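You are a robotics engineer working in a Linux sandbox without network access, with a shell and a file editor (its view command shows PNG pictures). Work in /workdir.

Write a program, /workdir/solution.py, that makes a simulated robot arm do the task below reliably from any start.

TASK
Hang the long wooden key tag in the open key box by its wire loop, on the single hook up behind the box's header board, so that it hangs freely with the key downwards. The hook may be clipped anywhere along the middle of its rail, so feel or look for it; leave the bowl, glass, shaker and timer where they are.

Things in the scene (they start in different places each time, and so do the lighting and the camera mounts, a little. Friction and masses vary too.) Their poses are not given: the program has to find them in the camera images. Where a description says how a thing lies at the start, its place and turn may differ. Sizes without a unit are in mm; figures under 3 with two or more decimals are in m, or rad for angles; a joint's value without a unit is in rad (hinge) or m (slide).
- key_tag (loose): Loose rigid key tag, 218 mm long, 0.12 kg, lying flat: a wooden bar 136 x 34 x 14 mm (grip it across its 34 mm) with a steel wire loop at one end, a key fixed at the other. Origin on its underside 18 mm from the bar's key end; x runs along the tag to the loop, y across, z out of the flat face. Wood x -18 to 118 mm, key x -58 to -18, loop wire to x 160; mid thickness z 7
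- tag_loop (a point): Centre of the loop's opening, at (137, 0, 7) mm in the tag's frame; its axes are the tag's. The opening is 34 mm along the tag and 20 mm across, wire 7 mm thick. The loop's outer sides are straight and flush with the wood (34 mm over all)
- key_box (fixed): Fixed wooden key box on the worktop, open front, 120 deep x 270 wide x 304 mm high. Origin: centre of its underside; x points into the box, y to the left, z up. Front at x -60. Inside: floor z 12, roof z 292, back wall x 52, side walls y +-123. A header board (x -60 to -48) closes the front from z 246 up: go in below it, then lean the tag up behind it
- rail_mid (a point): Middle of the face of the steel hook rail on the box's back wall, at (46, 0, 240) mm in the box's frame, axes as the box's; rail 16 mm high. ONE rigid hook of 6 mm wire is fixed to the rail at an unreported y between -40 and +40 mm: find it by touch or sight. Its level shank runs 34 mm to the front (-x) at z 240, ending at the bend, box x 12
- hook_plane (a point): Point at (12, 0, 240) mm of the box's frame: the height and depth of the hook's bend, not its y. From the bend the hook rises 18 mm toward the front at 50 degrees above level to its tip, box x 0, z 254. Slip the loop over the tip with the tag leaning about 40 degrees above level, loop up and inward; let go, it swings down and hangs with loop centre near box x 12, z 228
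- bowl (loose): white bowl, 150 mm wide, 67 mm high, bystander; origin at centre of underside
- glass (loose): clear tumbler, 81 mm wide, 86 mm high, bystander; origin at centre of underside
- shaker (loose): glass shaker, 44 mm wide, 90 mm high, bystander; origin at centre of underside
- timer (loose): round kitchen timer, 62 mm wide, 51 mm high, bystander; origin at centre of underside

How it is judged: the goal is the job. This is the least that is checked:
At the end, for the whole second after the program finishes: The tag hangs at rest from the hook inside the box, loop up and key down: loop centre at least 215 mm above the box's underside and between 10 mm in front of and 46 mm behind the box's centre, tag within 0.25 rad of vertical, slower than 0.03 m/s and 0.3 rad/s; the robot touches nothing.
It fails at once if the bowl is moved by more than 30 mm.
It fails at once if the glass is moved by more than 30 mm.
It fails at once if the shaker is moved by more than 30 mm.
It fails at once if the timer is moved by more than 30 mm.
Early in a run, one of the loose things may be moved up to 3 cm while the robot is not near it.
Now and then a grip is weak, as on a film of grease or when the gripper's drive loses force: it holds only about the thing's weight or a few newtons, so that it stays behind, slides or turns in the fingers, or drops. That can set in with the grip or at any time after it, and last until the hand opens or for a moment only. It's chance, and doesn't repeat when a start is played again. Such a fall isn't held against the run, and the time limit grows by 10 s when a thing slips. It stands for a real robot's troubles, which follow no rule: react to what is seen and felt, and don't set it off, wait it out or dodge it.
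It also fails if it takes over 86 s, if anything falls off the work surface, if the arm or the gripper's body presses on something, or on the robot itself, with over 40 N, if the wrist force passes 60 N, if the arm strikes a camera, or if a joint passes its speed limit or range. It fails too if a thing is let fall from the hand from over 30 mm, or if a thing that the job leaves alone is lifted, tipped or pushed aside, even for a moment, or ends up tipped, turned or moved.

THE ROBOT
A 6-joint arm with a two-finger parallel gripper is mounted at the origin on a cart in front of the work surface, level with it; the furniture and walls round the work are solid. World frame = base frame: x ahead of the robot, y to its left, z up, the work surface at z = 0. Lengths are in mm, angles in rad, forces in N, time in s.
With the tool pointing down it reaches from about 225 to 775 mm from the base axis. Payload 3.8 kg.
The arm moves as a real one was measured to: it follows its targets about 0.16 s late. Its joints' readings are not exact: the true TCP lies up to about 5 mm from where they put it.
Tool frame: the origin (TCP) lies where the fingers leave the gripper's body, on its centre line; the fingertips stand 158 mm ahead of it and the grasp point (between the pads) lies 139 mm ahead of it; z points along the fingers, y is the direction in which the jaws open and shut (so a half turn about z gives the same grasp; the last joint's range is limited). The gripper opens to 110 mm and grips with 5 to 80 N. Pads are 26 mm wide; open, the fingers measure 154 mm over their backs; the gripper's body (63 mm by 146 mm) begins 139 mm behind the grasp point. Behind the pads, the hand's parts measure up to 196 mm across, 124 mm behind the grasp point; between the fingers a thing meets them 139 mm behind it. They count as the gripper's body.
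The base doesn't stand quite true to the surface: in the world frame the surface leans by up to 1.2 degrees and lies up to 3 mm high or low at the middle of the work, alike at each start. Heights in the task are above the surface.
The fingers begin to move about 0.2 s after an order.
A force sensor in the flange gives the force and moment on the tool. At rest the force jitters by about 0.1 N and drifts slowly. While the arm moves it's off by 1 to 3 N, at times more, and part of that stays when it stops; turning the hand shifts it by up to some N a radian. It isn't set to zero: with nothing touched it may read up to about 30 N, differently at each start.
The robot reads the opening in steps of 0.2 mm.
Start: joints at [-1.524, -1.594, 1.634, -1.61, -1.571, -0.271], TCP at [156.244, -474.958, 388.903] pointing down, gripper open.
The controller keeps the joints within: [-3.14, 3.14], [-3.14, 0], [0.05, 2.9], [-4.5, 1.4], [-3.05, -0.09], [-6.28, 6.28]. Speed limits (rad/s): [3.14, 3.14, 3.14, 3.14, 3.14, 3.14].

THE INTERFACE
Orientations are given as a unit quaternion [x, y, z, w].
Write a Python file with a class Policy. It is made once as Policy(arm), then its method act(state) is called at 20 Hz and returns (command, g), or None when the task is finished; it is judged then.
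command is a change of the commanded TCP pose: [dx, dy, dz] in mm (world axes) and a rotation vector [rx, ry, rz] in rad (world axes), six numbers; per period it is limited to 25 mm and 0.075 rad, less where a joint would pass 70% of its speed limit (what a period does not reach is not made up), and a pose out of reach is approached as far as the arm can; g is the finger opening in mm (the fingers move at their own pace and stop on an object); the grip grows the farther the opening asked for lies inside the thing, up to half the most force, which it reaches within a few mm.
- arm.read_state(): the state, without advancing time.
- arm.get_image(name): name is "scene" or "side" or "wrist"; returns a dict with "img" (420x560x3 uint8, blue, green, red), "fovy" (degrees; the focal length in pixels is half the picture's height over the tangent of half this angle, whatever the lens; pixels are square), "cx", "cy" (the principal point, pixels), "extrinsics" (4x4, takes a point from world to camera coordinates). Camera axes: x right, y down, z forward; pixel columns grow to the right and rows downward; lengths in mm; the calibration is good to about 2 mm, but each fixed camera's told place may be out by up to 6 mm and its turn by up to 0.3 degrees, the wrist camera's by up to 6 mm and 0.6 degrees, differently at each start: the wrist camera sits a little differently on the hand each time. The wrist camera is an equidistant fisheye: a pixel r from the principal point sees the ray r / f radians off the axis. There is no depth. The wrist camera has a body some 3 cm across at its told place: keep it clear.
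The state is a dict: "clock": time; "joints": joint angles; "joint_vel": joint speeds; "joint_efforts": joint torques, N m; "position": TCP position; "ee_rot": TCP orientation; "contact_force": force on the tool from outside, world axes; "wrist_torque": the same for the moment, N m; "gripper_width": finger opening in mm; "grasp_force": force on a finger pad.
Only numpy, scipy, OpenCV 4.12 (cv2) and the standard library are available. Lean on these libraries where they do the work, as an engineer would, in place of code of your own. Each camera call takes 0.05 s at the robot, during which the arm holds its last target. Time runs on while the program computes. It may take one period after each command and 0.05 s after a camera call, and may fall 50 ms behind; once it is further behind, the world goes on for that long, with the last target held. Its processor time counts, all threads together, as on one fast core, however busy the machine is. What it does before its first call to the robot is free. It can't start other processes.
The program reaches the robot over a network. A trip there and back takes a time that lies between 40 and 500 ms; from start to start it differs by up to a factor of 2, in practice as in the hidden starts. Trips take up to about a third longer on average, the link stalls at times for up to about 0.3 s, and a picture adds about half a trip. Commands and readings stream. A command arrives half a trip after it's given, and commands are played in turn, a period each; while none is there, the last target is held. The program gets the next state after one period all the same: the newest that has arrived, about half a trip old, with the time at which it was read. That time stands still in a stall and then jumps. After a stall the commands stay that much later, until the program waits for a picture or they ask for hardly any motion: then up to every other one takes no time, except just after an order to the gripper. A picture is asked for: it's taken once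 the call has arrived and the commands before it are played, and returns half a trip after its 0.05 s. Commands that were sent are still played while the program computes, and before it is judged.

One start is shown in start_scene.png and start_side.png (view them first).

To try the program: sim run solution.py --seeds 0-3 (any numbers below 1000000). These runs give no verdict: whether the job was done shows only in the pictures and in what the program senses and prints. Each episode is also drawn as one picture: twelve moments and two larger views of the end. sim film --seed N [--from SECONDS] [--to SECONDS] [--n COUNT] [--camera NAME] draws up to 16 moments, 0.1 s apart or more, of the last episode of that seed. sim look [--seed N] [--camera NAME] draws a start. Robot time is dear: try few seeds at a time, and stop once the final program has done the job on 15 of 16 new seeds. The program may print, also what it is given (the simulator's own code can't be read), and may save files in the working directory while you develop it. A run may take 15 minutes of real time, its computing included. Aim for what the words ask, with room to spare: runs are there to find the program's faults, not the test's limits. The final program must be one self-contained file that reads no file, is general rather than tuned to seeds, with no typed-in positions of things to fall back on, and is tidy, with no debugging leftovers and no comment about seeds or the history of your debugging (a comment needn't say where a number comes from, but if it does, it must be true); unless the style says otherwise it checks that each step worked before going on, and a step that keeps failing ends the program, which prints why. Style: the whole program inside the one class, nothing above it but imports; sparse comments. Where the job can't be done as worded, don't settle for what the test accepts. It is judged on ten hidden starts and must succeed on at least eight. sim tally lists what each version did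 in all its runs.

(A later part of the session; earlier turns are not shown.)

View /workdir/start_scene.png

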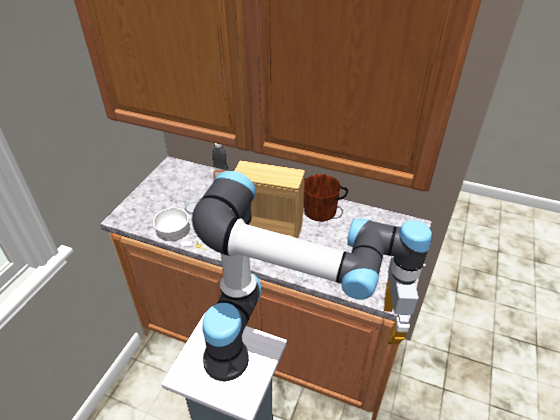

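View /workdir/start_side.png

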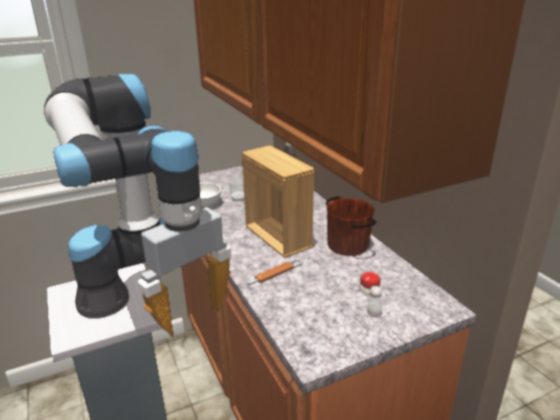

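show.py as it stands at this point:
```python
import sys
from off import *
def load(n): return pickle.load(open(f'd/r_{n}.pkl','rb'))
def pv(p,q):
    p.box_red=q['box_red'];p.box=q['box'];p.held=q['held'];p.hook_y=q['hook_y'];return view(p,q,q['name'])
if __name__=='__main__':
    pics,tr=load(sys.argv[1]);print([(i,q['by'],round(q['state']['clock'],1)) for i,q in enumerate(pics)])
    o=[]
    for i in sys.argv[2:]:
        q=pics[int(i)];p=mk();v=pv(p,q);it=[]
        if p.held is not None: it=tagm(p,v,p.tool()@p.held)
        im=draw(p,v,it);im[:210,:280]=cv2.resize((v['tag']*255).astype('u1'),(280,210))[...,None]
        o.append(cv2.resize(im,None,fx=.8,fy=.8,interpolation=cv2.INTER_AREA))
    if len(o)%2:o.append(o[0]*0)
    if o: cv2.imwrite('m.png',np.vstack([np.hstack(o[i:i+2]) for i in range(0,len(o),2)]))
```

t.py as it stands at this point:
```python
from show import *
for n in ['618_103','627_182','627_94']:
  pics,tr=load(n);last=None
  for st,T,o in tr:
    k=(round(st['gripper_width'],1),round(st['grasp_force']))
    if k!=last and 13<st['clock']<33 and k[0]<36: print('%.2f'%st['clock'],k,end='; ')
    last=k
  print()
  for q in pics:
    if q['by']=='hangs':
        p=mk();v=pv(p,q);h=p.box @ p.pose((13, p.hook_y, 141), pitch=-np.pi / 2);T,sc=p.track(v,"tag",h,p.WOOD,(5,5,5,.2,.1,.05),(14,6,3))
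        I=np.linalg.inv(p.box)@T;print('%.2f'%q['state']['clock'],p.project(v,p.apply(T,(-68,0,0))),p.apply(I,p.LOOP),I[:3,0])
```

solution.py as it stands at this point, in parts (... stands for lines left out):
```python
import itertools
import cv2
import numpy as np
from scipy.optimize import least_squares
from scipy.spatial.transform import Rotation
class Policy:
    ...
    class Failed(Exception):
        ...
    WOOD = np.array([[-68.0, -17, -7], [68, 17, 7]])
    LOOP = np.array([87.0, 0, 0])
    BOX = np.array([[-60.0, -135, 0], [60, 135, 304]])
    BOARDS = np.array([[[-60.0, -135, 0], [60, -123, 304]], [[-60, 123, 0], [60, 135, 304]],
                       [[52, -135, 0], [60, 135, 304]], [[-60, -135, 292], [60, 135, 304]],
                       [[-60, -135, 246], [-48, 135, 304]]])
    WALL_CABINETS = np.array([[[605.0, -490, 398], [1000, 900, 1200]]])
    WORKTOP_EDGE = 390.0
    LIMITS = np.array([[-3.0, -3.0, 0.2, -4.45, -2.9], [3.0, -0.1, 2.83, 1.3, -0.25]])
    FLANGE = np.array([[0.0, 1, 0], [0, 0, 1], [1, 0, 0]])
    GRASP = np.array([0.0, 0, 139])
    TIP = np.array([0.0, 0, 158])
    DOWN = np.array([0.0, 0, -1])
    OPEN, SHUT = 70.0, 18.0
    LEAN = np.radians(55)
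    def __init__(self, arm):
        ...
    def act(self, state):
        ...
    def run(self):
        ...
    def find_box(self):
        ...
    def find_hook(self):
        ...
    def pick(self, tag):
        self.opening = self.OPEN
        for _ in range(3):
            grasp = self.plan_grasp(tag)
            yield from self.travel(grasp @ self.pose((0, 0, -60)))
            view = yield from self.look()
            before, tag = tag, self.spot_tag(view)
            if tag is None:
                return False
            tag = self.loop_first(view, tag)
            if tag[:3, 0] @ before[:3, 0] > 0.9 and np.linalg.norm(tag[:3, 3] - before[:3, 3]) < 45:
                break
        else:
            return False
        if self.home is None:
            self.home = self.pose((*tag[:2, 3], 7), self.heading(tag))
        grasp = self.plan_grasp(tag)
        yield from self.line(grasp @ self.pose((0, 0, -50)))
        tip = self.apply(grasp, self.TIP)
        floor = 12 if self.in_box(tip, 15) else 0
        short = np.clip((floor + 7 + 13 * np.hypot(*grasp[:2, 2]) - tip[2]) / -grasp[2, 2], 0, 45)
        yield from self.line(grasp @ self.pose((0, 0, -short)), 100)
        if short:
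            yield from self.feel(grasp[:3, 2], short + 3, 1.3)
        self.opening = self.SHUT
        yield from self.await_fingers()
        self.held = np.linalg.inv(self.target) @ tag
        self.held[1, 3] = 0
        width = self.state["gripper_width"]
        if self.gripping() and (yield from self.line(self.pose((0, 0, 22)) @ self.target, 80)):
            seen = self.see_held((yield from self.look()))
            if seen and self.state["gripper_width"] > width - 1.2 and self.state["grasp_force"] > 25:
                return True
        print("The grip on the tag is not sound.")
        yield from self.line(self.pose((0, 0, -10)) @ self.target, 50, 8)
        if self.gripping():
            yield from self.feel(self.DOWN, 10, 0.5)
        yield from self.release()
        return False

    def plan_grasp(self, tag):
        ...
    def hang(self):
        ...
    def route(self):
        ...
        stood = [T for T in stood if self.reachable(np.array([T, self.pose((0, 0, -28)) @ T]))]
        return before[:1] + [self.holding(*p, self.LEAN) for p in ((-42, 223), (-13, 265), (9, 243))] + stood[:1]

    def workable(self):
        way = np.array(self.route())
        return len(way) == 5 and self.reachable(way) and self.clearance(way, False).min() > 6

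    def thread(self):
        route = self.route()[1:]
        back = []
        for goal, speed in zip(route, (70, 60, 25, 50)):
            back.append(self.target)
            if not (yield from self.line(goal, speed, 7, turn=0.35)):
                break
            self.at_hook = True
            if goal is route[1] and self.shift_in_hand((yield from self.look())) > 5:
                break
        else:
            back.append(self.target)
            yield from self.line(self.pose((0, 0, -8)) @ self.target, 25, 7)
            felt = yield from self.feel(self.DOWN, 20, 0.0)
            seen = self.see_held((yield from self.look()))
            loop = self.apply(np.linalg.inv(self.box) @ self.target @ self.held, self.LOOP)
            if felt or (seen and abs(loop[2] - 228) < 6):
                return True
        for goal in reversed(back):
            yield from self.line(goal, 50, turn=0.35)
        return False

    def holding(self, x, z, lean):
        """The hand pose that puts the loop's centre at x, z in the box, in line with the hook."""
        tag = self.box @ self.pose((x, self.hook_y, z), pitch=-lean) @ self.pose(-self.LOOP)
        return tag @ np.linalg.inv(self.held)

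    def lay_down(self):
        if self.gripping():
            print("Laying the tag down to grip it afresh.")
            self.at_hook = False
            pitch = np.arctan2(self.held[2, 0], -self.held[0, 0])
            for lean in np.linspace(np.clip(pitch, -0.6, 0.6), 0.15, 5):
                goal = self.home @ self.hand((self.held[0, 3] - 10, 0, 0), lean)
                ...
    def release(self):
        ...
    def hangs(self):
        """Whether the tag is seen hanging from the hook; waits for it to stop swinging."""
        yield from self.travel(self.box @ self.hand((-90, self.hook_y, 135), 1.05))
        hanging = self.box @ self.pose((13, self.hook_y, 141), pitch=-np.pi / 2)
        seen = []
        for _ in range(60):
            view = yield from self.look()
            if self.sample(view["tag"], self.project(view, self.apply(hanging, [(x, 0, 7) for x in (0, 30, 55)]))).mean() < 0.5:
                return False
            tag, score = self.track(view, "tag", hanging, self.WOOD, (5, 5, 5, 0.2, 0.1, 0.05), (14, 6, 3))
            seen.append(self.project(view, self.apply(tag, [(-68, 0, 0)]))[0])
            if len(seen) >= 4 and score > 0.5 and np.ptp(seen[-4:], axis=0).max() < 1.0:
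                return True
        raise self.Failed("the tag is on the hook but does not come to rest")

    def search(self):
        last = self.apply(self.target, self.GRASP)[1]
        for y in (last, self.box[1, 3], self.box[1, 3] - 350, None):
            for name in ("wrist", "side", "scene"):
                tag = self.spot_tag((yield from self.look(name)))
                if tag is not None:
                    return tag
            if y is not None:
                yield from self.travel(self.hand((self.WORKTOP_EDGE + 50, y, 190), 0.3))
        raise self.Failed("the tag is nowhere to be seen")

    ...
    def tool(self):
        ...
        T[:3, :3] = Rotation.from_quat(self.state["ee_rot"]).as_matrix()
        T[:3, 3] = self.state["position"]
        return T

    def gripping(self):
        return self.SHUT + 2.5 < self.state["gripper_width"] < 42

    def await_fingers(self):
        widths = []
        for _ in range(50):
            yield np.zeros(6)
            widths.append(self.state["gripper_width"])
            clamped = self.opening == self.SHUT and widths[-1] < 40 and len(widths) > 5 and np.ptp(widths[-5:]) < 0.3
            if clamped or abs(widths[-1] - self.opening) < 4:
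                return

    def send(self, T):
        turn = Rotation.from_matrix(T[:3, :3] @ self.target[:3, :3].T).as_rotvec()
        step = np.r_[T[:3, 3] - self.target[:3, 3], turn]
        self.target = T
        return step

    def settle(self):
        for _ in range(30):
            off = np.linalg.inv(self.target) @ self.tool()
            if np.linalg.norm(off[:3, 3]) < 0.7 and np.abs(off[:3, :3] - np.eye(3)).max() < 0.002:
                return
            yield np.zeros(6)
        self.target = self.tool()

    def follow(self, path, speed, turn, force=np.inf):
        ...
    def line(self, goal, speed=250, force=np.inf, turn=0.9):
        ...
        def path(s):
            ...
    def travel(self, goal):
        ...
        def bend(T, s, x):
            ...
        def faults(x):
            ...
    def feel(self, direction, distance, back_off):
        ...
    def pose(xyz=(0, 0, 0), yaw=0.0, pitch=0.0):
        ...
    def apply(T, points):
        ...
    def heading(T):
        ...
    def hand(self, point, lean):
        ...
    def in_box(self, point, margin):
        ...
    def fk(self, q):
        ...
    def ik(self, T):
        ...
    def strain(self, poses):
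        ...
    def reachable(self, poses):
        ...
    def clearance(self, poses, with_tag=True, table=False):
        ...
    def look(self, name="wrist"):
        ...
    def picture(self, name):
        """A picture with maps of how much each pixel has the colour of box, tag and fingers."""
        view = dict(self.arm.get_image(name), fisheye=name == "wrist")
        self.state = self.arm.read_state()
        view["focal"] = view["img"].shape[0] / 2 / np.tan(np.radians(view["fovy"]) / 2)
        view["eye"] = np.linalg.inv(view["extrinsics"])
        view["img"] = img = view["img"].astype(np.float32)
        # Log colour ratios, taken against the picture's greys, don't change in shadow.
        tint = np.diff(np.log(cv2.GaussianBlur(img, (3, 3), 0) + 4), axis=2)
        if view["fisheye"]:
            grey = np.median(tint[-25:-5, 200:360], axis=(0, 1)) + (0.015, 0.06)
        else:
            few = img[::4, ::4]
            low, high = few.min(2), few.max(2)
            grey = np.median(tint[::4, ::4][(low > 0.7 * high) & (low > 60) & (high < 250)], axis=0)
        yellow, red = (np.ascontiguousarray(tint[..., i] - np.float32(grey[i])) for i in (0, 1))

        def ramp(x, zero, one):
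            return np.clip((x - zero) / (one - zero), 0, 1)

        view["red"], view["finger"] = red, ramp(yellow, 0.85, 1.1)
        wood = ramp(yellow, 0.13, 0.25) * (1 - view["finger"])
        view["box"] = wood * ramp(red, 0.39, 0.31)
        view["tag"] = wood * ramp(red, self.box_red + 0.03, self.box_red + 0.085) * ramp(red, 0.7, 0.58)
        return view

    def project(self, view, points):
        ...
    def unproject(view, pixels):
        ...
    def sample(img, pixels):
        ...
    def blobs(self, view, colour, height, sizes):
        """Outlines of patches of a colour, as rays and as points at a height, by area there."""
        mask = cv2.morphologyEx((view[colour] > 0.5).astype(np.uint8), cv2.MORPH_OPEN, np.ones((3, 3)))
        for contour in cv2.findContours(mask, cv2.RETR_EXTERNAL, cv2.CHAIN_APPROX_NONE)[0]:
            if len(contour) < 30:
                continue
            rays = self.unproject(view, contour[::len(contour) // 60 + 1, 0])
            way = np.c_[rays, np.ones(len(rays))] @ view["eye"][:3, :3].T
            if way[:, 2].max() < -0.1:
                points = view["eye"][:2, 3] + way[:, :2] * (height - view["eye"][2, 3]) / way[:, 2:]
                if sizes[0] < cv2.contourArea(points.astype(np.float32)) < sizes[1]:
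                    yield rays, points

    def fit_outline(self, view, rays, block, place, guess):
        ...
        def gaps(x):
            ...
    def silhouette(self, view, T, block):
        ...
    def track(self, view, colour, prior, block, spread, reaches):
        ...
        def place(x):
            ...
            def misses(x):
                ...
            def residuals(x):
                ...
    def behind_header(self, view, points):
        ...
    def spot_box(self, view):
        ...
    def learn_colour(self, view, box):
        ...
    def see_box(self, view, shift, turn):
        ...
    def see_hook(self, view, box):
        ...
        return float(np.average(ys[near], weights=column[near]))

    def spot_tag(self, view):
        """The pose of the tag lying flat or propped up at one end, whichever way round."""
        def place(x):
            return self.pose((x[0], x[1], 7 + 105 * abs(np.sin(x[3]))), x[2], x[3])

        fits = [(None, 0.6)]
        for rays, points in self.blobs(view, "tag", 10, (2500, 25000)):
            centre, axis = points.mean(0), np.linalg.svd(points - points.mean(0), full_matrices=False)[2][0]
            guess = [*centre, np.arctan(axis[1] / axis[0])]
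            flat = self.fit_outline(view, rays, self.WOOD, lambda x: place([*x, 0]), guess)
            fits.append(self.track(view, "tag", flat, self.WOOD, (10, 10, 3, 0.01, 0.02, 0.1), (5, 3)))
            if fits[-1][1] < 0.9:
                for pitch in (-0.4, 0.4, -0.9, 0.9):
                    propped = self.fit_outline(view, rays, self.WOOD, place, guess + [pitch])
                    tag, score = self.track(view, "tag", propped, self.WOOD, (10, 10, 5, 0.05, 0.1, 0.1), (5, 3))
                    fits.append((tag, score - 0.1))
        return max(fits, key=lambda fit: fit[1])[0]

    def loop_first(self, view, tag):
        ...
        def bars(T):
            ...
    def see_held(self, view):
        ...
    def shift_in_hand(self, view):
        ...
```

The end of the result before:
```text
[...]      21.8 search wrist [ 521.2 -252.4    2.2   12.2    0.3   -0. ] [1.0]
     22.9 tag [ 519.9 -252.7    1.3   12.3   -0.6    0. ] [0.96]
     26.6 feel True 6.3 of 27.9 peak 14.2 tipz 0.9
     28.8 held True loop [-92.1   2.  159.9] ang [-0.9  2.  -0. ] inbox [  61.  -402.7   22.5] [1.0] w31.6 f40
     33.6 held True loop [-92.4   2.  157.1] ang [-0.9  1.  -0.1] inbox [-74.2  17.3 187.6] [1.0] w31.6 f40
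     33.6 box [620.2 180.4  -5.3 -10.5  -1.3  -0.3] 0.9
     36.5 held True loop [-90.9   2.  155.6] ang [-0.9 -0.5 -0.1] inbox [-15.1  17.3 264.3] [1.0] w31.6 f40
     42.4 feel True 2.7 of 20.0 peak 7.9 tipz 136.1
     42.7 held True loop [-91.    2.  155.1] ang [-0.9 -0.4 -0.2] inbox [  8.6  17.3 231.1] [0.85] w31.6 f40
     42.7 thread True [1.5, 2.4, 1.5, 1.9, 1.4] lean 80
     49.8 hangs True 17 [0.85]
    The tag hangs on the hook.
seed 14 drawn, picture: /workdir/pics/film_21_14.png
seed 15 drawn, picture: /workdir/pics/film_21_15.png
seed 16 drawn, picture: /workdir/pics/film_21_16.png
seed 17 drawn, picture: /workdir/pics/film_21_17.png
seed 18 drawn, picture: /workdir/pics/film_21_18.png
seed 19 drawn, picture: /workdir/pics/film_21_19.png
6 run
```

```bash
cd /workdir; cat > t.py <<'E'
from show import *
for n in ['631_71','618_161','623_191']:
  pics,tr=load(n);last=None
  for st,T,o in tr:
    k=(round(st['gripper_width'],1),round(st['grasp_force']))
    if k!=last and 13<st['clock']<33 and k[0]<36: print('%.2f'%st['clock'],k,'z%.1f'%(st['position'][2]-158),end='; ')
    last=k
  print('\n')
o=[]
for n,ii in [('628_113',(4,5,7)),('618_161',(7,))]:
  pics,tr=load(n)
  for i in ii:
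    p=mk();v=pv(p,pics[i]);im=pics[i]['img'].copy();o.append(np.hstack([im,cv2.cvtColor((v['tag']*255).astype('u1'),8)]))
cv2.imwrite('m.png',np.vstack(o))
E
python3 t.py
```

View /workdir/m.png

```text
14.99 (31.6, 40) z1.4; 15.18 (31.7, 17) z1.4; 15.23 (32.5, 11) z1.4; 15.30 (32.6, 10) z1.4; 15.64 (32.5, 10) z2.4; 15.75 (32.2, 10) z5.2; 15.80 (31.9, 10) z7.2; 15.82 (31.6, 10) z8.3; 15.88 (30.7, 10) z10.8; 15.93 (25.7, 1) z13.3; 15.99 (19.9, 0) z16.6; 16.04 (18.7, 0) z18.6; 16.08 (18.3, 0) z20.0; 16.13 (18.1, 0) z21.2; 16.19 (18.0, 0) z22.3; 17.67 (18.0, 1) z13.8; 17.76 (19.6, 1) z13.6; 25.97 (30.4, 40) z0.8; 29.05 (32.0, 15) z43.2; 29.09 (29.9, 40) z44.4; 

14.92 (32.0, 21) z0.5; 14.96 (31.6, 40) z0.5; 15.11 (30.7, 41) z0.5; 15.14 (32.2, 12) z0.5; 15.22 (33.1, 6) z0.5; 15.85 (32.9, 6) z2.8; 15.91 (32.8, 6) z4.7; 15.95 (32.5, 6) z6.4; 15.97 (32.2, 6) z7.5; 16.06 (30.4, 6) z11.6; 16.07 (26.9, 1) z12.5; 16.22 (18.4, 0) z18.6; 16.26 (18.1, 0) z19.9; 16.36 (18.0, 0) z21.4; 17.64 (18.0, 1) z12.8; 17.71 (21.0, 1) z12.7; 17.75 (32.2, 1) z12.7; 25.19 (30.4, 40) z0.2; 25.25 (30.2, 40) z0.2; 

15.54 (31.6, 40) z0.9; 20.01 (34.6, 0) z2.8; 27.12 (32.0, 20) z0.9; 27.29 (31.6, 40) z0.9;
```

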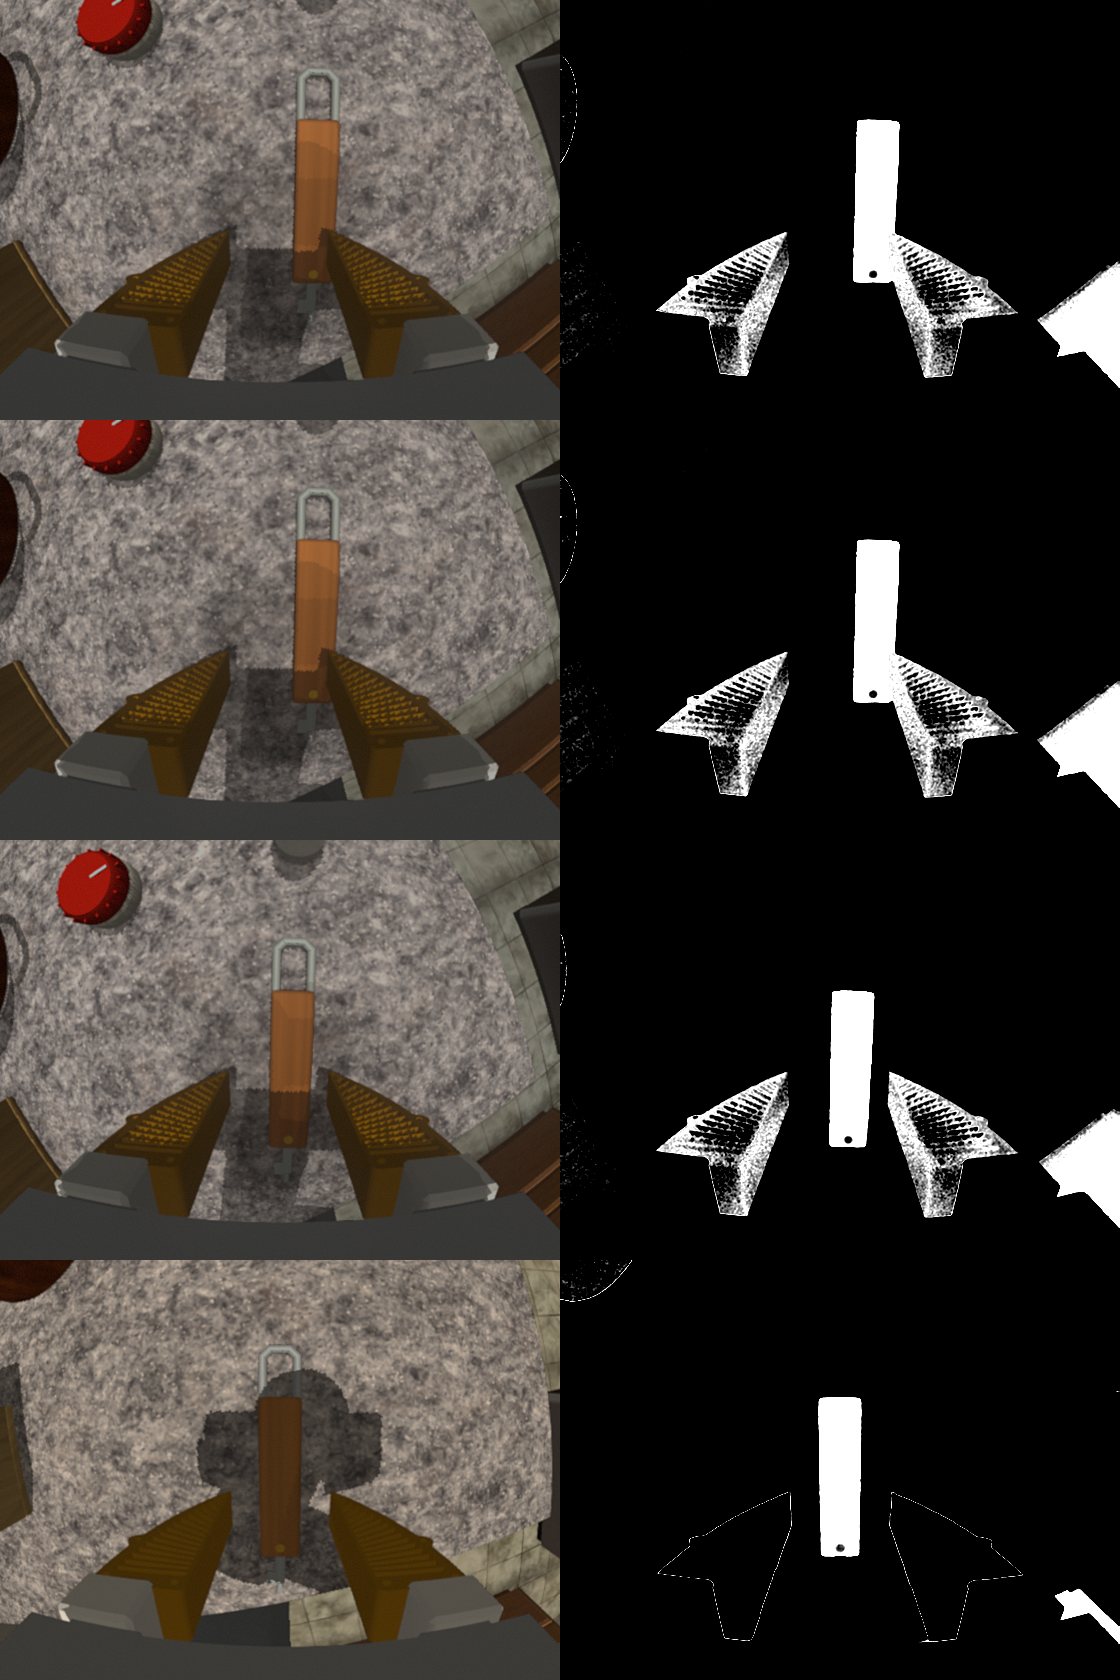

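```bash
cd /workdir; cat > t.py <<'E'
from show import *
import glob
for f in sorted(glob.glob('d/r_*')):
  pics,tr=pickle.load(open(f,'rb'));print(f)
  for by in('find_hook','pick','hang','hangs'):
    qq=[q for q in pics if q['by']==by and (by!='pick' or q['held'] is not None)]
    if not qq: continue
    q=qq[-1];img=q['img'].astype('f4');t=np.diff(np.log(cv2.GaussianBlur(img,(3,3),0)+4),axis=2);t-=np.median(t[-25:-5,200:360],axis=(0,1))+(.015,.06)
    D=t[...,0]-t[...,1];R=t[...,1];pc=lambda a:np.percentile(a,[2,98])
    fg={'find_hook':np.s_[275:300,120:160],'hangs':np.s_[285:305,160:190]}.get(by,np.s_[275:305,195:230])
    tg=np.s_[60:140,272:286] if by=='hangs' else np.s_[170:290,270:285]
    print('  %9s'%by,'finger D',pc(D[fg]),*(['tag D',pc(D[tg][R[tg]>q['box_red']+.06]),'R',pc(R[tg][R[tg]>q['box_red']+.06])] if by!='find_hook' else []),*(['box D',pc(D[100:200,200:240]),'R',pc(R[100:200,200:240])] if by!='pick' else []))
E
python3 t.py
```

```text
d/r_618_103.pkl
  find_hook finger D [1.23 1.76] box D [0.23 0.26] R [0.2  0.21]
       pick finger D [1.24 1.78] tag D [0.28 0.37] R [0.37 0.39]
       hang finger D [2.14 2.91] tag D [0.28 0.37] R [0.36 0.39] box D [0.22 0.27] R [0.2  0.22]
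      hangs finger D [2.11 2.78] tag D [0.22 0.31] R [0.34 0.38] box D [0.21 0.25] R [0.2  0.22]
d/r_618_161.pkl
  find_hook finger D [1.13 1.51] box D [0.25 0.3 ] R [0.13 0.15]
       pick finger D [1.16 1.64] tag D [0.24 0.37] R [0.35 0.38]
       hang finger D [2.15 2.8 ] tag D [0.3  0.36] R [0.37 0.39] box D [0.25 0.31] R [0.15 0.17]
      hangs finger D [2.25 2.84] tag D [0.24 0.32] R [0.32 0.36] box D [0.26 0.31] R [0.14 0.16]
d/r_623_191.pkl
  find_hook finger D [0.62 1.58] box D [0.19 0.22] R [0.21 0.22]
       pick finger D [0.63 1.45] tag D [0.25 0.39] R [0.38 0.41]
       hang finger D [0.68 2.1 ] tag D [0.29 0.36] R [0.39 0.41] box D [0.18 0.22] R [0.22 0.24]
      hangs finger D [0.48 1.29] tag D [0.22 0.3 ] R [0.34 0.38] box D [0.19 0.23] R [0.21 0.22]
d/r_627_182.pkl
  find_hook finger D [1.08 1.86] box D [0.26 0.3 ] R [0.19 0.2 ]
       pick finger D [1.26 1.86] tag D [0.16 0.28] R [0.42 0.45]
       hang finger D [2.16 2.81] tag D [0.21 0.27] R [0.43 0.45] box D [0.24 0.28] R [0.2  0.22]
      hangs finger D [1.5  2.92] tag D [0.16 0.24] R [0.36 0.4 ] box D [0.26 0.29] R [0.19 0.21]
d/r_627_94.pkl
  find_hook finger D [1.11 1.39] box D [0.1  0.14] R [0.23 0.25]
       pick finger D [1.1  1.55] tag D [0.14 0.26] R [0.39 0.43]
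       hang finger D [1.66 2.18] tag D [0.19 0.26] R [0.39 0.42] box D [0.12 0.17] R [0.23 0.25]
      hangs finger D [1.57 2.17] tag D [0.13 0.23] R [0.36 0.4 ] box D [0.11 0.16] R [0.23 0.25]
d/r_628_113.pkl
  find_hook finger D [0.9  1.43] box D [0.25 0.29] R [0.17 0.18]
       pick finger D [0.62 1.7 ] tag D [0.16 0.3 ] R [0.39 0.43]
       hang finger D [1.2  2.12] tag D [0.21 0.28] R [0.4  0.43] box D [0.24 0.29] R [0.19 0.22]
      hangs finger D [1.26 2.46] tag D [0.17 0.25] R [0.37 0.4 ] box D [0.25 0.29] R [0.18 0.2 ]
d/r_630_171.pkl
  find_hook finger D [0.85 1.43] box D [0.21 0.24] R [0.16 0.18]
       pick finger D [0.66 1.58] tag D [0.15 0.3 ] R [0.37 0.41]
       hang finger D [0.9 2.2] tag D [0.24 0.32] R [0.38 0.41] box D [0.21 0.27] R [0.17 0.2 ]
      hangs finger D [0.65 2.11] tag D [0.18 0.27] R [0.33 0.39] box D [0.21 0.25] R [0.18 0.2 ]
d/r_631_71.pkl
  find_hook finger D [1.13 2.15] box D [0.23 0.27] R [0.2  0.21]
       pick finger D [1.35 2.09] tag D [0.26 0.4 ] R [0.36 0.39]
       hang finger D [2.64 2.82] tag D [0.26 0.35] R [0.36 0.38] box D [0.22 0.27] R [0.2  0.22]
      hangs finger D [1.14 3.01] tag D [0.21 0.3 ] R [0.33 0.37] box D [0.22 0.26] R [0.2  0.21]
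d/r_635_110.pkl
  find_hook finger D [0.97 1.57] box D [0.21 0.24] R [0.18 0.2 ]
       pick finger D [0.89 1.26] tag D [0.11 0.29] R [0.34 0.4 ]
       hang finger D [1.06 1.89] tag D [0.22 0.31] R [0.37 0.4 ] box D [0.21 0.26] R [0.19 0.22]
      hangs finger D [1.61 2.22] tag D [0.17 0.27] R [0.32 0.36] box D [0.22 0.26] R [0.18 0.2 ]
```

```bash
cd /workdir; python3 - <<'E'
s=open('solution.py').read()
def rep(a,b):
    global s
    assert s.count(a)==1,a
    s=s.replace(a,b)
rep("ramp(yellow, 0.85, 1.1)","ramp(yellow - red, 0.43, 0.55)")
rep('''            if len(contour) < 30:
''','''            if len(contour) < 30 or contour.min() == 0 or np.any(contour + 1 == mask.shape[::-1]):
''')
rep("fits = [(None, 0.6)]","fits = [(None, 0.65)]")
a=s.index('    def await_fingers(self'); b=s.index('    def send(self')
s=s[:a]+'''    def await_fingers(self):
        widths = {}
        for _ in range(70):
            yield np.zeros(6)
            widths[self.state["clock"]] = width = self.state["gripper_width"]
            still = len(widths) > 5 and np.ptp(list(widths.values())[-5:]) < 0.3
            if abs(width - self.opening) < 2 or (self.opening == self.SHUT and self.gripping() and still):
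                return

'''+s[b:]
rep('''    def settle(self):
        for _ in range(30):''','''    def settle(self):
        for _ in range(50):''')
rep('''        yield from self.line(self.pose((0, 0, -10)) @ self.target, 50, 8)
        if self.gripping():
            yield from self.feel(self.DOWN, 10, 0.5)
''','''        if self.gripping() and (yield from self.line(self.pose((0, 0, -8)) @ self.target, 50, 8)):
            yield from self.feel(self.DOWN, 16, 0.5)
''')
a=s.index('    def thread(self'); b=s.index('    def holding(self')
s=s[:a]+'''    def thread(self):
        """True with the loop seated on the hook; otherwise the hand backs out of the box."""
        route, planned, reached = self.route(), self.apply(self.held, self.LOOP), 0
        for goal, speed in zip(route[1:], (70, 60, 25, 50)):
            if not (yield from self.line(goal, speed, 7, turn=0.35)):
                break
            self.at_hook = True
            reached += 1
            if reached == 2 and self.shift_in_hand((yield from self.look())) > 6:
                break
        if reached == 4:
            yield from self.line(self.pose((0, 0, -6)) @ self.target, 20, 5)
        if self.gripping() and (reached == 4 or (yield from self.seen_on_hook(252))):
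            # A weak grip gives way before the hook is felt, but the tag is then seen to stay up.
            if (yield from self.feel(self.DOWN, 23 if reached == 4 else 30, 0.0)) or (yield from self.seen_on_hook(240)):
                return True
        sag = self.pose((0, 0, np.clip(planned[2] - self.apply(self.held, self.LOOP)[2], -30, 15)))
        for goal in [self.target] + route[reached::-1]:
            if not (yield from self.line(goal @ sag, 22, 8, turn=0.3)) and (yield from self.seen_on_hook(252)):
                return True
        return False

    def seen_on_hook(self, highest):
        if self.shift_in_hand((yield from self.look())) == np.inf:
            return False
        x, y, z = self.apply(np.linalg.inv(self.box) @ self.tool() @ self.held, self.LOOP)
        return 0 < x < 42 and abs(y - self.hook_y) < 8 and 221 < z < highest

'''+s[b:]
open('solution.py','w').write(s)
E
cat > t.py <<'E'
from show import *
import glob
for f in sorted(glob.glob('d/r_*')):
  pics,tr=pickle.load(open(f,'rb'));print(f)
  for q in pics:
    p=mk();v=pv(p,q);sc=[];tk=p.track
    def t(*a): r=tk(*a);sc.append(round(float(r[1]),2));return r
    p.track=t
    if q['by'] in('pick','search') and q['held'] is None:
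        T=p.spot_tag(v);print('  spot',q['name'],six(T),sc)
  q=pics[-1];v=pv(p,q);h=p.box @ p.pose((13, p.hook_y, 141), pitch=-np.pi / 2)
  for sp in [(5,5,5,.2,.1,.05),(8,5,8,.1,.02,.05),(8,5,8,.1,.008,.05)]:
    T,s_=tk(v,"tag",h,p.WOOD,sp,(20,8,3));I=np.linalg.inv(p.box)@T;print('  hang',p.apply(I,p.LOOP),I[:3,0],round(s_,2))
E
python3 t.py
```

```text
d/r_618_103.pkl
  spot wrist [ 498.09 -280.45    1.4    -3.48   -1.1    -0.02] [1.0]
  hang [ 28.63  18.28 223.41] [-0.03 -0.    1.  ] 1.0
  hang [ 31.38  18.2  224.89] [ 0. -0.  1.] 1.0
  hang [ 31.37  18.2  224.85] [ 0. -0.  1.] 1.0
d/r_618_161.pkl
  spot wrist [ 504.16 -244.91    5.27  -14.76   -0.18    0.06] [1.0]
  spot wrist [ 504.04 -245.49    5.1   -14.72   -0.73    0.  ] [1.0]
  spot wrist [ 505.01 -245.74    6.61  -14.75    0.18   -0.01] [1.0]
  hang [  9.9    4.95 216.06] [-0.11 -0.01  0.99] 0.68
  hang [ 19.08   4.89 221.41] [-0.01 -0.01  1.  ] 0.85
  hang [ 19.65   4.85 221.68] [-0.01 -0.01  1.  ] 0.88
d/r_623_191.pkl
  spot wrist [ 521.53 -255.86    1.91   13.11    0.96    0.18] [0.85, 1.0, 1.0, 0.95, 1.0]
  spot wrist [ 521.25 -252.42    2.24   12.23    0.3    -0.01] [1.0]
  spot wrist [ 520.   -252.65    1.64   12.27   -0.77    0.02] [0.98]
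  hang [ 14.83  16.96 215.46] [-0.11 -0.01  0.99] 0.86
  hang [ 21.76  16.99 221.48] [-0.02 -0.01  1.  ] 0.89
  hang [ 23.44  17.03 223.22] [ 0.   -0.01  1.  ] 0.97
d/r_627_182.pkl
  spot wrist [ 520.51 -255.29    3.98    5.78   -0.02    0.01] [1.0]
  hang [ 19.2   -6.05 218.03] [-0.09  0.01  1.  ] 0.94
  hang [ 27.81  -5.99 219.38] [-0.02  0.01  1.  ] 0.9
  hang [ 29.65  -6.02 220.37] [-0.    0.01  1.  ] 0.88
d/r_627_94.pkl
  spot wrist [ 510.69 -266.47    3.35    8.61    0.2    -0.33] [1.0]
  hang [ 14.01  32.96 216.26] [-0.11  0.    0.99] 0.85
  hang [ 20.45  33.11 222.61] [-0.02  0.    1.  ] 0.89
  hang [ 22.7   32.88 223.74] [-0.  0.  1.] 0.98
d/r_628_113.pkl
  spot wrist [ 535.85 -310.59    4.94  -33.41    1.46   -0.18] [0.99]
  spot wrist [ 535.83 -310.61    4.96  -33.38    1.45   -0.16] [0.99]
  spot side [ 549.04 -307.8     3.76  -31.69   -0.48   -0.41] [0.96]
  spot wrist [ 535.35 -309.5     5.11  -33.36    0.02   -0.08] [1.0]
  hang [ 15.2  -38.01 217.33] [-0.09  0.01  1.  ] 0.85
  hang [ 21.82 -37.96 223.38] [-0.01  0.01  1.  ] 0.88
  hang [ 23.38 -37.86 223.75] [0.   0.01 1.  ] 0.9
d/r_630_171.pkl
  spot wrist [ 516.35 -237.32    6.07    6.8     0.85   -0.02] [1.0]
  hang [ 11.94 -28.42 215.28] [-0.11  0.    0.99] 0.86
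  hang [ 19.33 -28.35 222.17] [-0.02  0.    1.  ] 0.89
  hang [ 19.97 -28.4  224.21] [0. 0. 1.] 0.98
d/r_631_71.pkl
  spot wrist [ 483.5  -358.84    6.08  -43.05    1.06   -0.23] [0.95]
  spot wrist [ 483.01 -357.83    4.7   -43.05   -0.45   -0.01] [1.0]
  spot wrist [ 483.84 -358.57    6.51  -42.98    0.61   -0.  ] [1.0]
  hang [ 19.32  -9.85 217.59] [-0.08 -0.01  1.  ] 0.9
  hang [ 27.92  -9.52 218.72] [-0.02 -0.01  1.  ] 0.86
  hang [ 29.02  -9.67 220.37] [-0.   -0.01  1.  ] 0.83
d/r_635_110.pkl
  spot wrist [ 552.35 -148.74    2.46   30.71    0.89   -0.3 ] [0.95]
  hang [ 19.64   4.06 217.07] [-0.09  0.    1.  ] 0.85
  hang [ 27.24   4.13 222.67] [0. 0. 1.] 0.98
  hang [ 27.37   4.11 222.05] [-0.  0.  1.] 0.79
```

```bash
cd /workdir; python3 - <<'E'
s=open('solution.py').read()
a=s.index('        hanging = self.box @'); b=s.index('    def search(self')
s=s[:a]+'''        hanging = self.box @ self.pose((22, self.hook_y, 137), pitch=-np.pi / 2)
        key_ends = []
        for _ in range(60):
            view = yield from self.look()
            face = self.project(view, self.apply(hanging, [(x, 0, 7) for x in (0, 25, 50)]))
            if self.sample(view["tag"], face).mean() < 0.5:
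                return False
            tag, score = self.track(view, "tag", hanging, self.WOOD, (8, 5, 8, 0.1, 0.01, 0.05), (20, 8, 3))
            key_ends.append(self.project(view, self.apply(tag, (-68, 0, 0))))
            if len(key_ends) >= 4 and score > 0.5 and np.ptp(key_ends[-4:], axis=0).max() < 1.0:
                return self.apply(np.linalg.inv(self.box) @ tag, self.LOOP)[2] > 212
        raise self.Failed("the tag is not seen to come to rest on the hook")

'''+s[b:]
open('solution.py','w').write(s)
E
cat > inj.py <<'E'
import sys; sys.path.insert(0,'/workdir')
import numpy as np, dev
class Policy(dev.Policy):
    n=0
    def thread(s):
        s.n+=1; y=s.hook_y; mode={627:{94:'bar',182:'prop'},618:{103:'flat'}}.get(int(s.name[:3]),{}).get(int(s.name[4:]),'flat')
        if mode=='bar' and s.n<3:
            s.hook_y=y-(13 if s.n==1 else 28); r=yield from super().thread(); s.hook_y=y; return r
        if mode!='bar' and s.n==1:
            x,l=(18,.62) if mode=='prop' else (-15,.22)
            z=196*np.sin(l)+9
            if mode=='flat': yield from s.line(s.holding(-50,110,.45),80)
            yield from s.line(s.holding(x,z,l),80)
            yield from s.settle()
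            s.opening=70; yield from s.await_fingers(); s.log('placed',mode)
            return False
        return (yield from super().thread())
E
sim run inj.py --seeds 0-2 | cut -c1-190
```

```text
seed 0: stopped at 86.00 s: out of time (86.0 s, 0.5 s of it while the program computed)
  peaks (forces smoothed over 0.04 s; joint_speed as a share of its limit): {'wrist_N': 18.04, 'joint_speed': 0.54}
  printed:
      0.2 name 627_94 [626.6  93.9   0.  -11.8] [0.99, 0.0, 0.0, 0.0]
      0.5 spot side [ 513.9 -241.4    4.5   14.     2.8   -0.3] [0.96]
      4.1 box [627.9  85.    1.  -11.4  -0.4  -0.9] 1.0
      5.8 box [626.5  85.8   1.7 -11.6  -0.9  -0.9] 0.9
      5.8 hook 32.81897404506324
     10.8 tag [ 510.2 -266.7    3.     8.6    0.3   -0.3] [1.0]
     14.7 feel True 6.4 of 26.1 peak 18.0 tipz 0.7
     16.9 held True loop [-91.1  -0.4 151.6] ang [ 0.4 -1.3  0. ] inbox [  39.  -339.3   21. ] [0.9] w31.6 f40
     22.0 held True loop [-91.   -0.2 150.7] ang [ 0.5 -1.7 -0.1] inbox [-72.8  33.  186.2] [0.84] w31.6 f40
     22.0 box [623.   86.2  -6.3 -10.8  -0.7  -0.5] 0.93
     25.1 held True loop [-90.   -0.4 150.2] ang [ 0.4 -2.1 -0. ] inbox [-14.1  19.6 264.3] [1.0] w31.6 f40
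     34.0 feel False 23.0 of 23.0 peak 0.8 tipz 117.5
     34.4 held True loop [-90.2  -0.8 140.9] ang [ 0.2 -8.6  0. ] inbox [  0.9  19.5 215.4] [0.82] w31.6 f40
     36.3 STOPPED 31.559000000000005 40.00857710838318 [612.3 110.8 140.6]
     39.2 held True loop [-88.6  -2.1 134. ] ang [ -0.6 -12.8   0.5] inbox [  3.7  17.5 233.1] [0.77] w31.6 f40
     39.2 thread True [1.5, 1.8, 4.9, 3.6, 3.9, 1.3, 6.3] lean 76
     44.3 hangs False 1 []
     44.6 spot wrist None [0.27, 0.27, 0.26, 0.26, 0.0]
     44.9 spot side [501.9 160.3   4.4  13.1   3.   -0.2] [0.94]
     44.9 search side [501.9 160.3   4.4  13.1   3.   -0.2] [0.94]
     47.1 tag [ 496.7  153.4    1.2 -179.6    0.9   -0. ] [1.0]
     51.1 tag [ 506.9  156.     3.7 -179.4    0.6    0.1] [1.0]
     55.8 feel True 11.2 of 25.4 peak 18.1 tipz -4.0
     58.0 held True loop [-92.2  -0.6 158.6] ang [0.2 4.9 0.3] inbox [-213.4   29.8   25.5] [0.7, 0.98] w31.7 f40
     63.2 held True loop [-92.5  -0.7 155.4] ang [0.3 3.6 0.3] inbox [-74.6  32.8 187.7] [1.0] w31.7 f40
     63.5 held True loop [-92.5  -0.6 155.2] ang [0.3 3.5 0.2] inbox [-74.7  32.9 187.8] [1.0] w31.7 f40
     63.5 box [623.2  86.   -6.5 -10.7  -0.7  -0.5] 0.92
     66.7 held True loop [-90.8  -0.7 154.3] ang [0.3 2.1 0.4] inbox [-14.8   4.8 263.7] [1.0] w31.7 f40
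     74.8 feel False 23.0 of 23.0 peak 0.5 tipz 117.7
     75.2 held True loop [-92.4  -0.6 155.5] ang [0.3 3.7 0.5] inbox [ 10.9   5.1 213.5] [1.0] w31.7 f40
seed 1: ran (68.61 s, 0.21 s of it while the program computed)
  peaks (forces smoothed over 0.04 s; joint_speed as a share of its limit): {'wrist_N': 17.16, 'joint_speed': 0.54}
  printed:
      0.2 name 627_182 [627.4 182.1   0.    9.5] [1.0]
      0.4 spot side [ 509.4 -248.2    4.    10.4    2.3   -0.3] [1.0]
      3.6 box [625.  178.   -0.6  10.6  -0.7  -0.6] 1.0
      5.3 box [623.6 177.3  -0.1  10.3  -0.7  -0.8] 0.9
      5.3 hook -5.738224733469318
      9.9 tag [ 519.8 -255.5    3.2    5.6   -0.3   -0.1] [0.98]
     13.7 feel True 6.3 of 25.8 peak 17.6 tipz 0.8
     15.8 held True loop [-92.4   3.3 156.8] ang [-0.7  1.2  0. ] inbox [ -91.1 -411.4   19.9] [1.0] w31.6 f40
     18.9 held True loop [-92.6   3.2 155.8] ang [-0.8  1.   0.2] inbox [-72.7  -5.8 186.4] [1.0] w31.6 f40
     18.9 box [618.6 186.4  -7.1  10.3  -0.4  -0.7] 0.92
     21.6 placed prop
    The tag has slipped out of the fingers.
     23.2 search wrist [562.7 172.2   5.8   9.5  -0.4  -0. ] [1.0]
     24.5 tag [562.2 172.1   8.6   9.6   0.4   0. ] [0.91]
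     29.5 feel True 13.9 of 26.0 peak 10.9 tipz -0.2
     31.6 held True loop [-101.8    1.   190.5] ang [-1.8 22.2 -0.9] inbox [27.4 -4.5 41.1] [1.0] w31.9 f39
    Laying the tag down to grip it afresh.
     38.6 feel True 14.9 of 22.0 peak 10.6 tipz 3.1
     40.8 search wrist [ 514.8 -252.1    3.4    4.    -0.3   -0. ] [1.0]
     42.2 tag [ 513.2 -252.6    2.9    4.    -0.8    0. ] [1.0]
     46.0 feel True 6.3 of 26.4 peak 12.6 tipz 0.9
     48.0 held True loop [-92.5   2.9 158.2] ang [-0.9  1.8 -0. ] inbox [ -93.6 -420.1   26.6] [1.0] w31.6 f40
     51.3 held True loop [-92.7   2.7 156.8] ang [-1.   1.4  0.1] inbox [-73.1  -5.9 186.7] [1.0] w31.6 f40
     51.3 box [618.6 186.3  -6.9  10.4  -0.4  -0.7] 0.93
     54.2 held True loop [-91.1   2.7 153.6] ang [-1.  -0.8 -0. ] inbox [-16.6  -5.8 265.1] [1.0] w31.6 f40
     60.4 feel True 6.9 of 23.0 peak 7.7 tipz 134.0
     60.4 thread True [2.1, 1.6, 1.6, 2.2, 1.6] lean 74
     67.2 hangs True 15 [0.89]
    The tag hangs on the hook.
seed 2: stopped at 56.35 s: the arm or the gripper's body pressed on something with over 40 N (56.35 s, 0.52 s of it while the program computed)
  peaks (forces smoothed over 0.04 s; joint_speed as a share of its limit): {'wrist_N': 114.23, 'joint_speed': 0.54}
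  printed:
      0.3 name 618_103 [618.2 102.8   0.   -9.8] [1.0]
      0.7 spot side [ 499.1 -273.9    4.5   -0.     1.3   -0.3] [0.85, 0.85, 0.87, 0.85, 0.82]
      4.3 box [617.6  91.4  -0.4  -9.5  -0.4  -0.2] 1.0
      6.2 box [615.9  91.7   1.5  -9.4  -0.7  -0.3] 0.89
      6.2 hook 17.97865780008963
     11.1 tag [ 498.  -280.5    0.9   -3.6   -0.4   -0.1] [1.0]
     15.2 feel True 6.4 of 28.2 peak 15.5 tipz 0.7
     17.4 held True loop [-90.9  -0.4 155.6] ang [ 0.4 -0.7 -0.2] inbox [  30.9 -378.1   21.9] [0.87] w31.6 f40
     21.9 held True loop [-91.1  -0.2 154.5] ang [ 0.4 -1.2 -0.2] inbox [-72.8  18.1 186.6] [0.87] w31.6 f40
     21.9 box [610.7  88.4  -8.1  -9.9  -0.8  -0.5] 0.92
     25.2 placed flat
    The tag has slipped out of the fingers.
     25.7 search wrist [516.9 123.3   1.6  -9.5  -1.8  -0. ] [1.0]
     27.2 tag [517.5 123.    3.7  -9.4  -1.    0. ] [1.0]
     32.9 feel True 14.1 of 32.0 peak 14.1 tipz -0.0
     35.2 held True loop [-85.2  -0.7 184.2] ang [ 0.1 19.4 -0.1] inbox [-11.5  17.7  44. ] [1.0] w31.7 f40
    Laying the tag down to grip it afresh.
     43.5 feel True 15.0 of 22.0 peak 9.8 tipz 3.0
     45.9 search wrist [ 493.1 -280.9    1.    -3.1   -0.     0. ] [1.0]
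     47.5 tag [ 490.8 -281.     0.8   -3.    -0.8   -0. ] [1.0]
     51.5 feel True 6.5 of 28.5 peak 17.3 tipz 0.7
     53.8 held True loop [-90.9  -0.7 155.9] ang [ 0.1 -0.6 -0.2] inbox [  31.9 -375.    30.1] [0.85] w31.6 f40
seed 0 drawn, picture: /workdir/pics/film_24_0.png
seed 1 drawn, picture: /workdir/pics/film_24_1.png
seed 2 drawn, picture: /workdir/pics/film_24_2.png
3 run
```

```bash
cd /workdir; sim film --seed 2 --from 54.6 --to 56.4 --n 8 --camera side; cat > t.py <<'E'
from show import *
pics,tr=load('618_103');print([(q['by'],round(q['state']['clock'],1)) for q in pics],tr[-1][0]['clock'])
q=pics[-1];p=mk();v=pv(p,q);p.see_held(v);p.target=p.tool();p.opening=18
for i,_ in enumerate(p.travel(p.route()[0])):
    if i%2==0:
        T=p.target;I=np.linalg.inv(p.box)@T;print(i,p.ik(T[None])[0],'%.0f %.0f %.0f'%(p.strain(T[None])[0],p.clearance(T[None])[0],p.clearance(T[None],False)[0]),p.apply(I,p.GRASP),p.apply(T,p.GRASP),I[:3,2])
E
python3 t.py
```

View /workdir/pics/film_24_2.png

```text
picture: /workdir/pics/part_1_2.png
[('find_box', 0.3), ('act', 0.7), ('find_hook', 4.3), ('find_hook', 6.2), ('pick', 11.1), ('pick', 17.4), ('hang', 21.9), ('search', 25.7), ('pick', 27.2), ('pick', 35.2), ('search', 45.9), ('pick', 47.5), ('pick', 53.8)] 55.3167
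0 [-0.77 -1.31  1.88 -2.15 -1.56 -0.71] -286 76 76 [ -58.54 -384.32   47.13] [ 486.66 -279.63   41.83] [ 0.    0.01 -1.  ]
2 [-0.76 -1.32  1.89 -2.17 -1.57 -0.68] -282 78 78 [ -58.77 -378.98   48.52] [ 487.33 -274.31   43.16] [ 0.01  0.   -1.  ]
4 [-0.74 -1.34  1.92 -2.19 -1.57 -0.63] -273 81 81 [ -59.35 -369.43   51.11] [ 488.36 -264.78   45.66] [ 0.03 -0.02 -1.  ]
6 [-0.71 -1.37  1.96 -2.23 -1.58 -0.55] -261 85 85 [ -60.6  -355.85   55.01] [ 489.42 -251.14   49.41] [ 0.05 -0.04 -1.  ]
8 [-0.68 -1.41  2.01 -2.28 -1.6  -0.46] -247 93 93 [ -62.77 -339.53   59.95] [ 490.02 -234.63   54.17] [ 0.08 -0.07 -0.99]
10 [-0.64 -1.45  2.06 -2.34 -1.62 -0.36] -232 86 86 [ -65.59 -323.79   64.91] [ 489.89 -218.6    58.94] [ 0.11 -0.1  -0.99]
12 [-0.6  -1.49  2.11 -2.39 -1.64 -0.27] -217 66 66 [ -68.98 -308.66   69.8 ] [ 489.08 -203.05   63.65] [ 0.14 -0.14 -0.98]
14 [-0.56 -1.52  2.16 -2.46 -1.67 -0.18] -202 49 49 [ -72.85 -294.21   74.53] [ 487.69 -188.09   68.19] [ 0.18 -0.18 -0.97]
16 [-0.52 -1.55  2.21 -2.53 -1.71 -0.08] -187 35 35 [ -77.05 -280.65   78.98] [ 485.83 -173.96   72.46] [ 0.22 -0.22 -0.95]
18 [-0.47 -1.57  2.26 -2.6  -1.75  0.01] -172 27 27 [ -81.47 -267.92   83.13] [ 483.61 -160.62   76.43] [ 0.25 -0.26 -0.93]
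20 [-0.41 -1.59  2.3  -2.67 -1.81  0.1 ] -159 22 22 [ -86.04 -255.91   86.99] [ 481.12 -147.96   80.11] [ 0.29 -0.31 -0.91]
22 [-0.35 -1.6   2.34 -2.74 -1.87  0.18] -147 24 24 [ -90.72 -244.5    90.59] [ 478.42 -135.88   83.54] [ 0.32 -0.36 -0.88]
24 [-0.28 -1.59  2.37 -2.81 -1.95  0.27] -137 31 31 [ -95.47 -233.57   93.94] [ 475.58 -124.26   86.73] [ 0.36 -0.41 -0.84]
26 [-0.21 -1.57  2.4  -2.89 -2.03  0.35] -128 37 37 [-100.26 -223.02   97.08] [ 472.63 -113.     89.7 ] [ 0.39 -0.46 -0.8 ]
28 [-0.14 -1.55  2.43 -2.95 -2.13  0.44] -121 39 39 [-105.09 -212.71  100.02] [ 469.61 -101.99   92.49] [ 0.42 -0.51 -0.76]
30 [-0.06 -1.51  2.44 -3.01 -2.22  0.52] -116 41 41 [-109.93 -202.53  102.8 ] [466.55 -91.1   95.1 ] [ 0.44 -0.55 -0.71]
32 [ 0.01 -1.46  2.45 -3.07 -2.32  0.6 ] -113 41 41 [-114.77 -192.34  105.42] [463.49 -80.21  97.57] [ 0.46 -0.6  -0.65]
34 [ 0.09 -1.4   2.46 -3.11 -2.43  0.68] -112 41 41 [-119.63 -181.96  107.92] [460.45 -69.12  99.9 ] [ 0.48 -0.65 -0.59]
36 [ 0.16 -1.34  2.45 -3.15 -2.53  0.75] -111 42 42 [-124.49 -171.17  110.31] [457.49 -57.62 102.12] [ 0.5  -0.69 -0.53]
38 [ 0.23 -1.27  2.45 -3.17 -2.63  0.83] -81 41 41 [-129.34 -159.64  112.6 ] [454.67 -45.41 104.24] [ 0.52 -0.72 -0.46]
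40 [ 0.29 -1.2   2.44 -3.19 -2.73  0.9 ] -52 30 42 [-134.12 -146.87  114.81] [452.12 -31.99 106.27] [ 0.54 -0.75 -0.39]
42 [ 0.36 -1.13  2.43 -3.22 -2.81  0.96] -26 21 46 [-138.86 -131.45  117.  ] [450.07 -15.95 108.26] [ 0.57 -0.76 -0.32]
44 [ 0.42 -1.06  2.42 -3.32 -2.88  0.96] -5 24 52 [-142.99 -111.93  119.08] [449.32   4.01 110.09] [ 0.61 -0.75 -0.25]
46 [ 0.46 -1.    2.42 -3.49 -2.9   0.86] -1 29 61 [-144.9   -94.69  120.35] [450.38  21.33 111.18] [ 0.66 -0.71 -0.23]
48 [ 0.48 -0.97  2.42 -3.66 -2.87  0.74] -10 37 72 [-145.41  -79.17  121.14] [452.52  36.71 111.82] [ 0.71 -0.66 -0.24]
50 [ 0.49 -0.97  2.44 -3.78 -2.8   0.64] -29 37 83 [-145.11  -64.9   121.66] [455.26  50.73 112.21] [ 0.75 -0.6  -0.26]
52 [ 0.49 -1.    2.47 -3.85 -2.73  0.58] -52 36 87 [-144.48  -53.1   122.  ] [457.9   62.25 112.44] [ 0.79 -0.54 -0.29]
54 [ 0.48 -1.04  2.5  -3.88 -2.64  0.53] -77 34 91 [-143.74  -42.52  122.26] [460.44  72.55 112.62] [ 0.82 -0.47 -0.33]
56 [ 0.46 -1.09  2.53 -3.89 -2.55  0.49] -91 32 95 [-142.99  -32.77  122.49] [462.84  82.02 112.76] [ 0.83 -0.41 -0.37]
58 [ 0.44 -1.14  2.56 -3.89 -2.45  0.45] -81 31 99 [-142.31  -23.62  122.71] [465.08  90.92 112.91] [ 0.85 -0.34 -0.41]
60 [ 0.4  -1.21  2.59 -3.87 -2.34  0.41] -72 30 104 [-141.72  -14.99  122.94] [467.14  99.34 113.06] [ 0.85 -0.27 -0.45]
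62 [ 0.36 -1.27  2.61 -3.83 -2.23  0.37] -65 31 110 [-141.25   -6.7   123.18] [469.01 107.43 113.23] [ 0.85 -0.21 -0.49]
64 [ 0.31 -1.34  2.63 -3.78 -2.12  0.33] -59 32 112 [-140.93    1.37  123.46] [470.71 115.32 113.43] [ 0.84 -0.14 -0.53]
66 [ 0.26 -1.41  2.65 -3.72 -2.01  0.28] -54 33 106 [-140.77    8.78  123.75] [472.13 122.6  113.65] [ 0.82 -0.08 -0.56]
68 [ 0.22 -1.46  2.65 -3.67 -1.93  0.25] -53 35 102 [-140.76   14.06  123.98] [473.05 127.8  113.84] [ 0.81 -0.04 -0.59]
70 [ 0.2  -1.5   2.66 -3.63 -1.88  0.23] -52 36 100 [-140.8    17.43  124.14] [473.58 131.12 113.96] [ 0.8  -0.01 -0.6 ]
72 [ 0.19 -1.51  2.66 -3.61 -1.86  0.22] -52 36 99 [-140.83   18.87  124.21] [473.8  132.55 114.02] [ 0.79  0.   -0.61]
```

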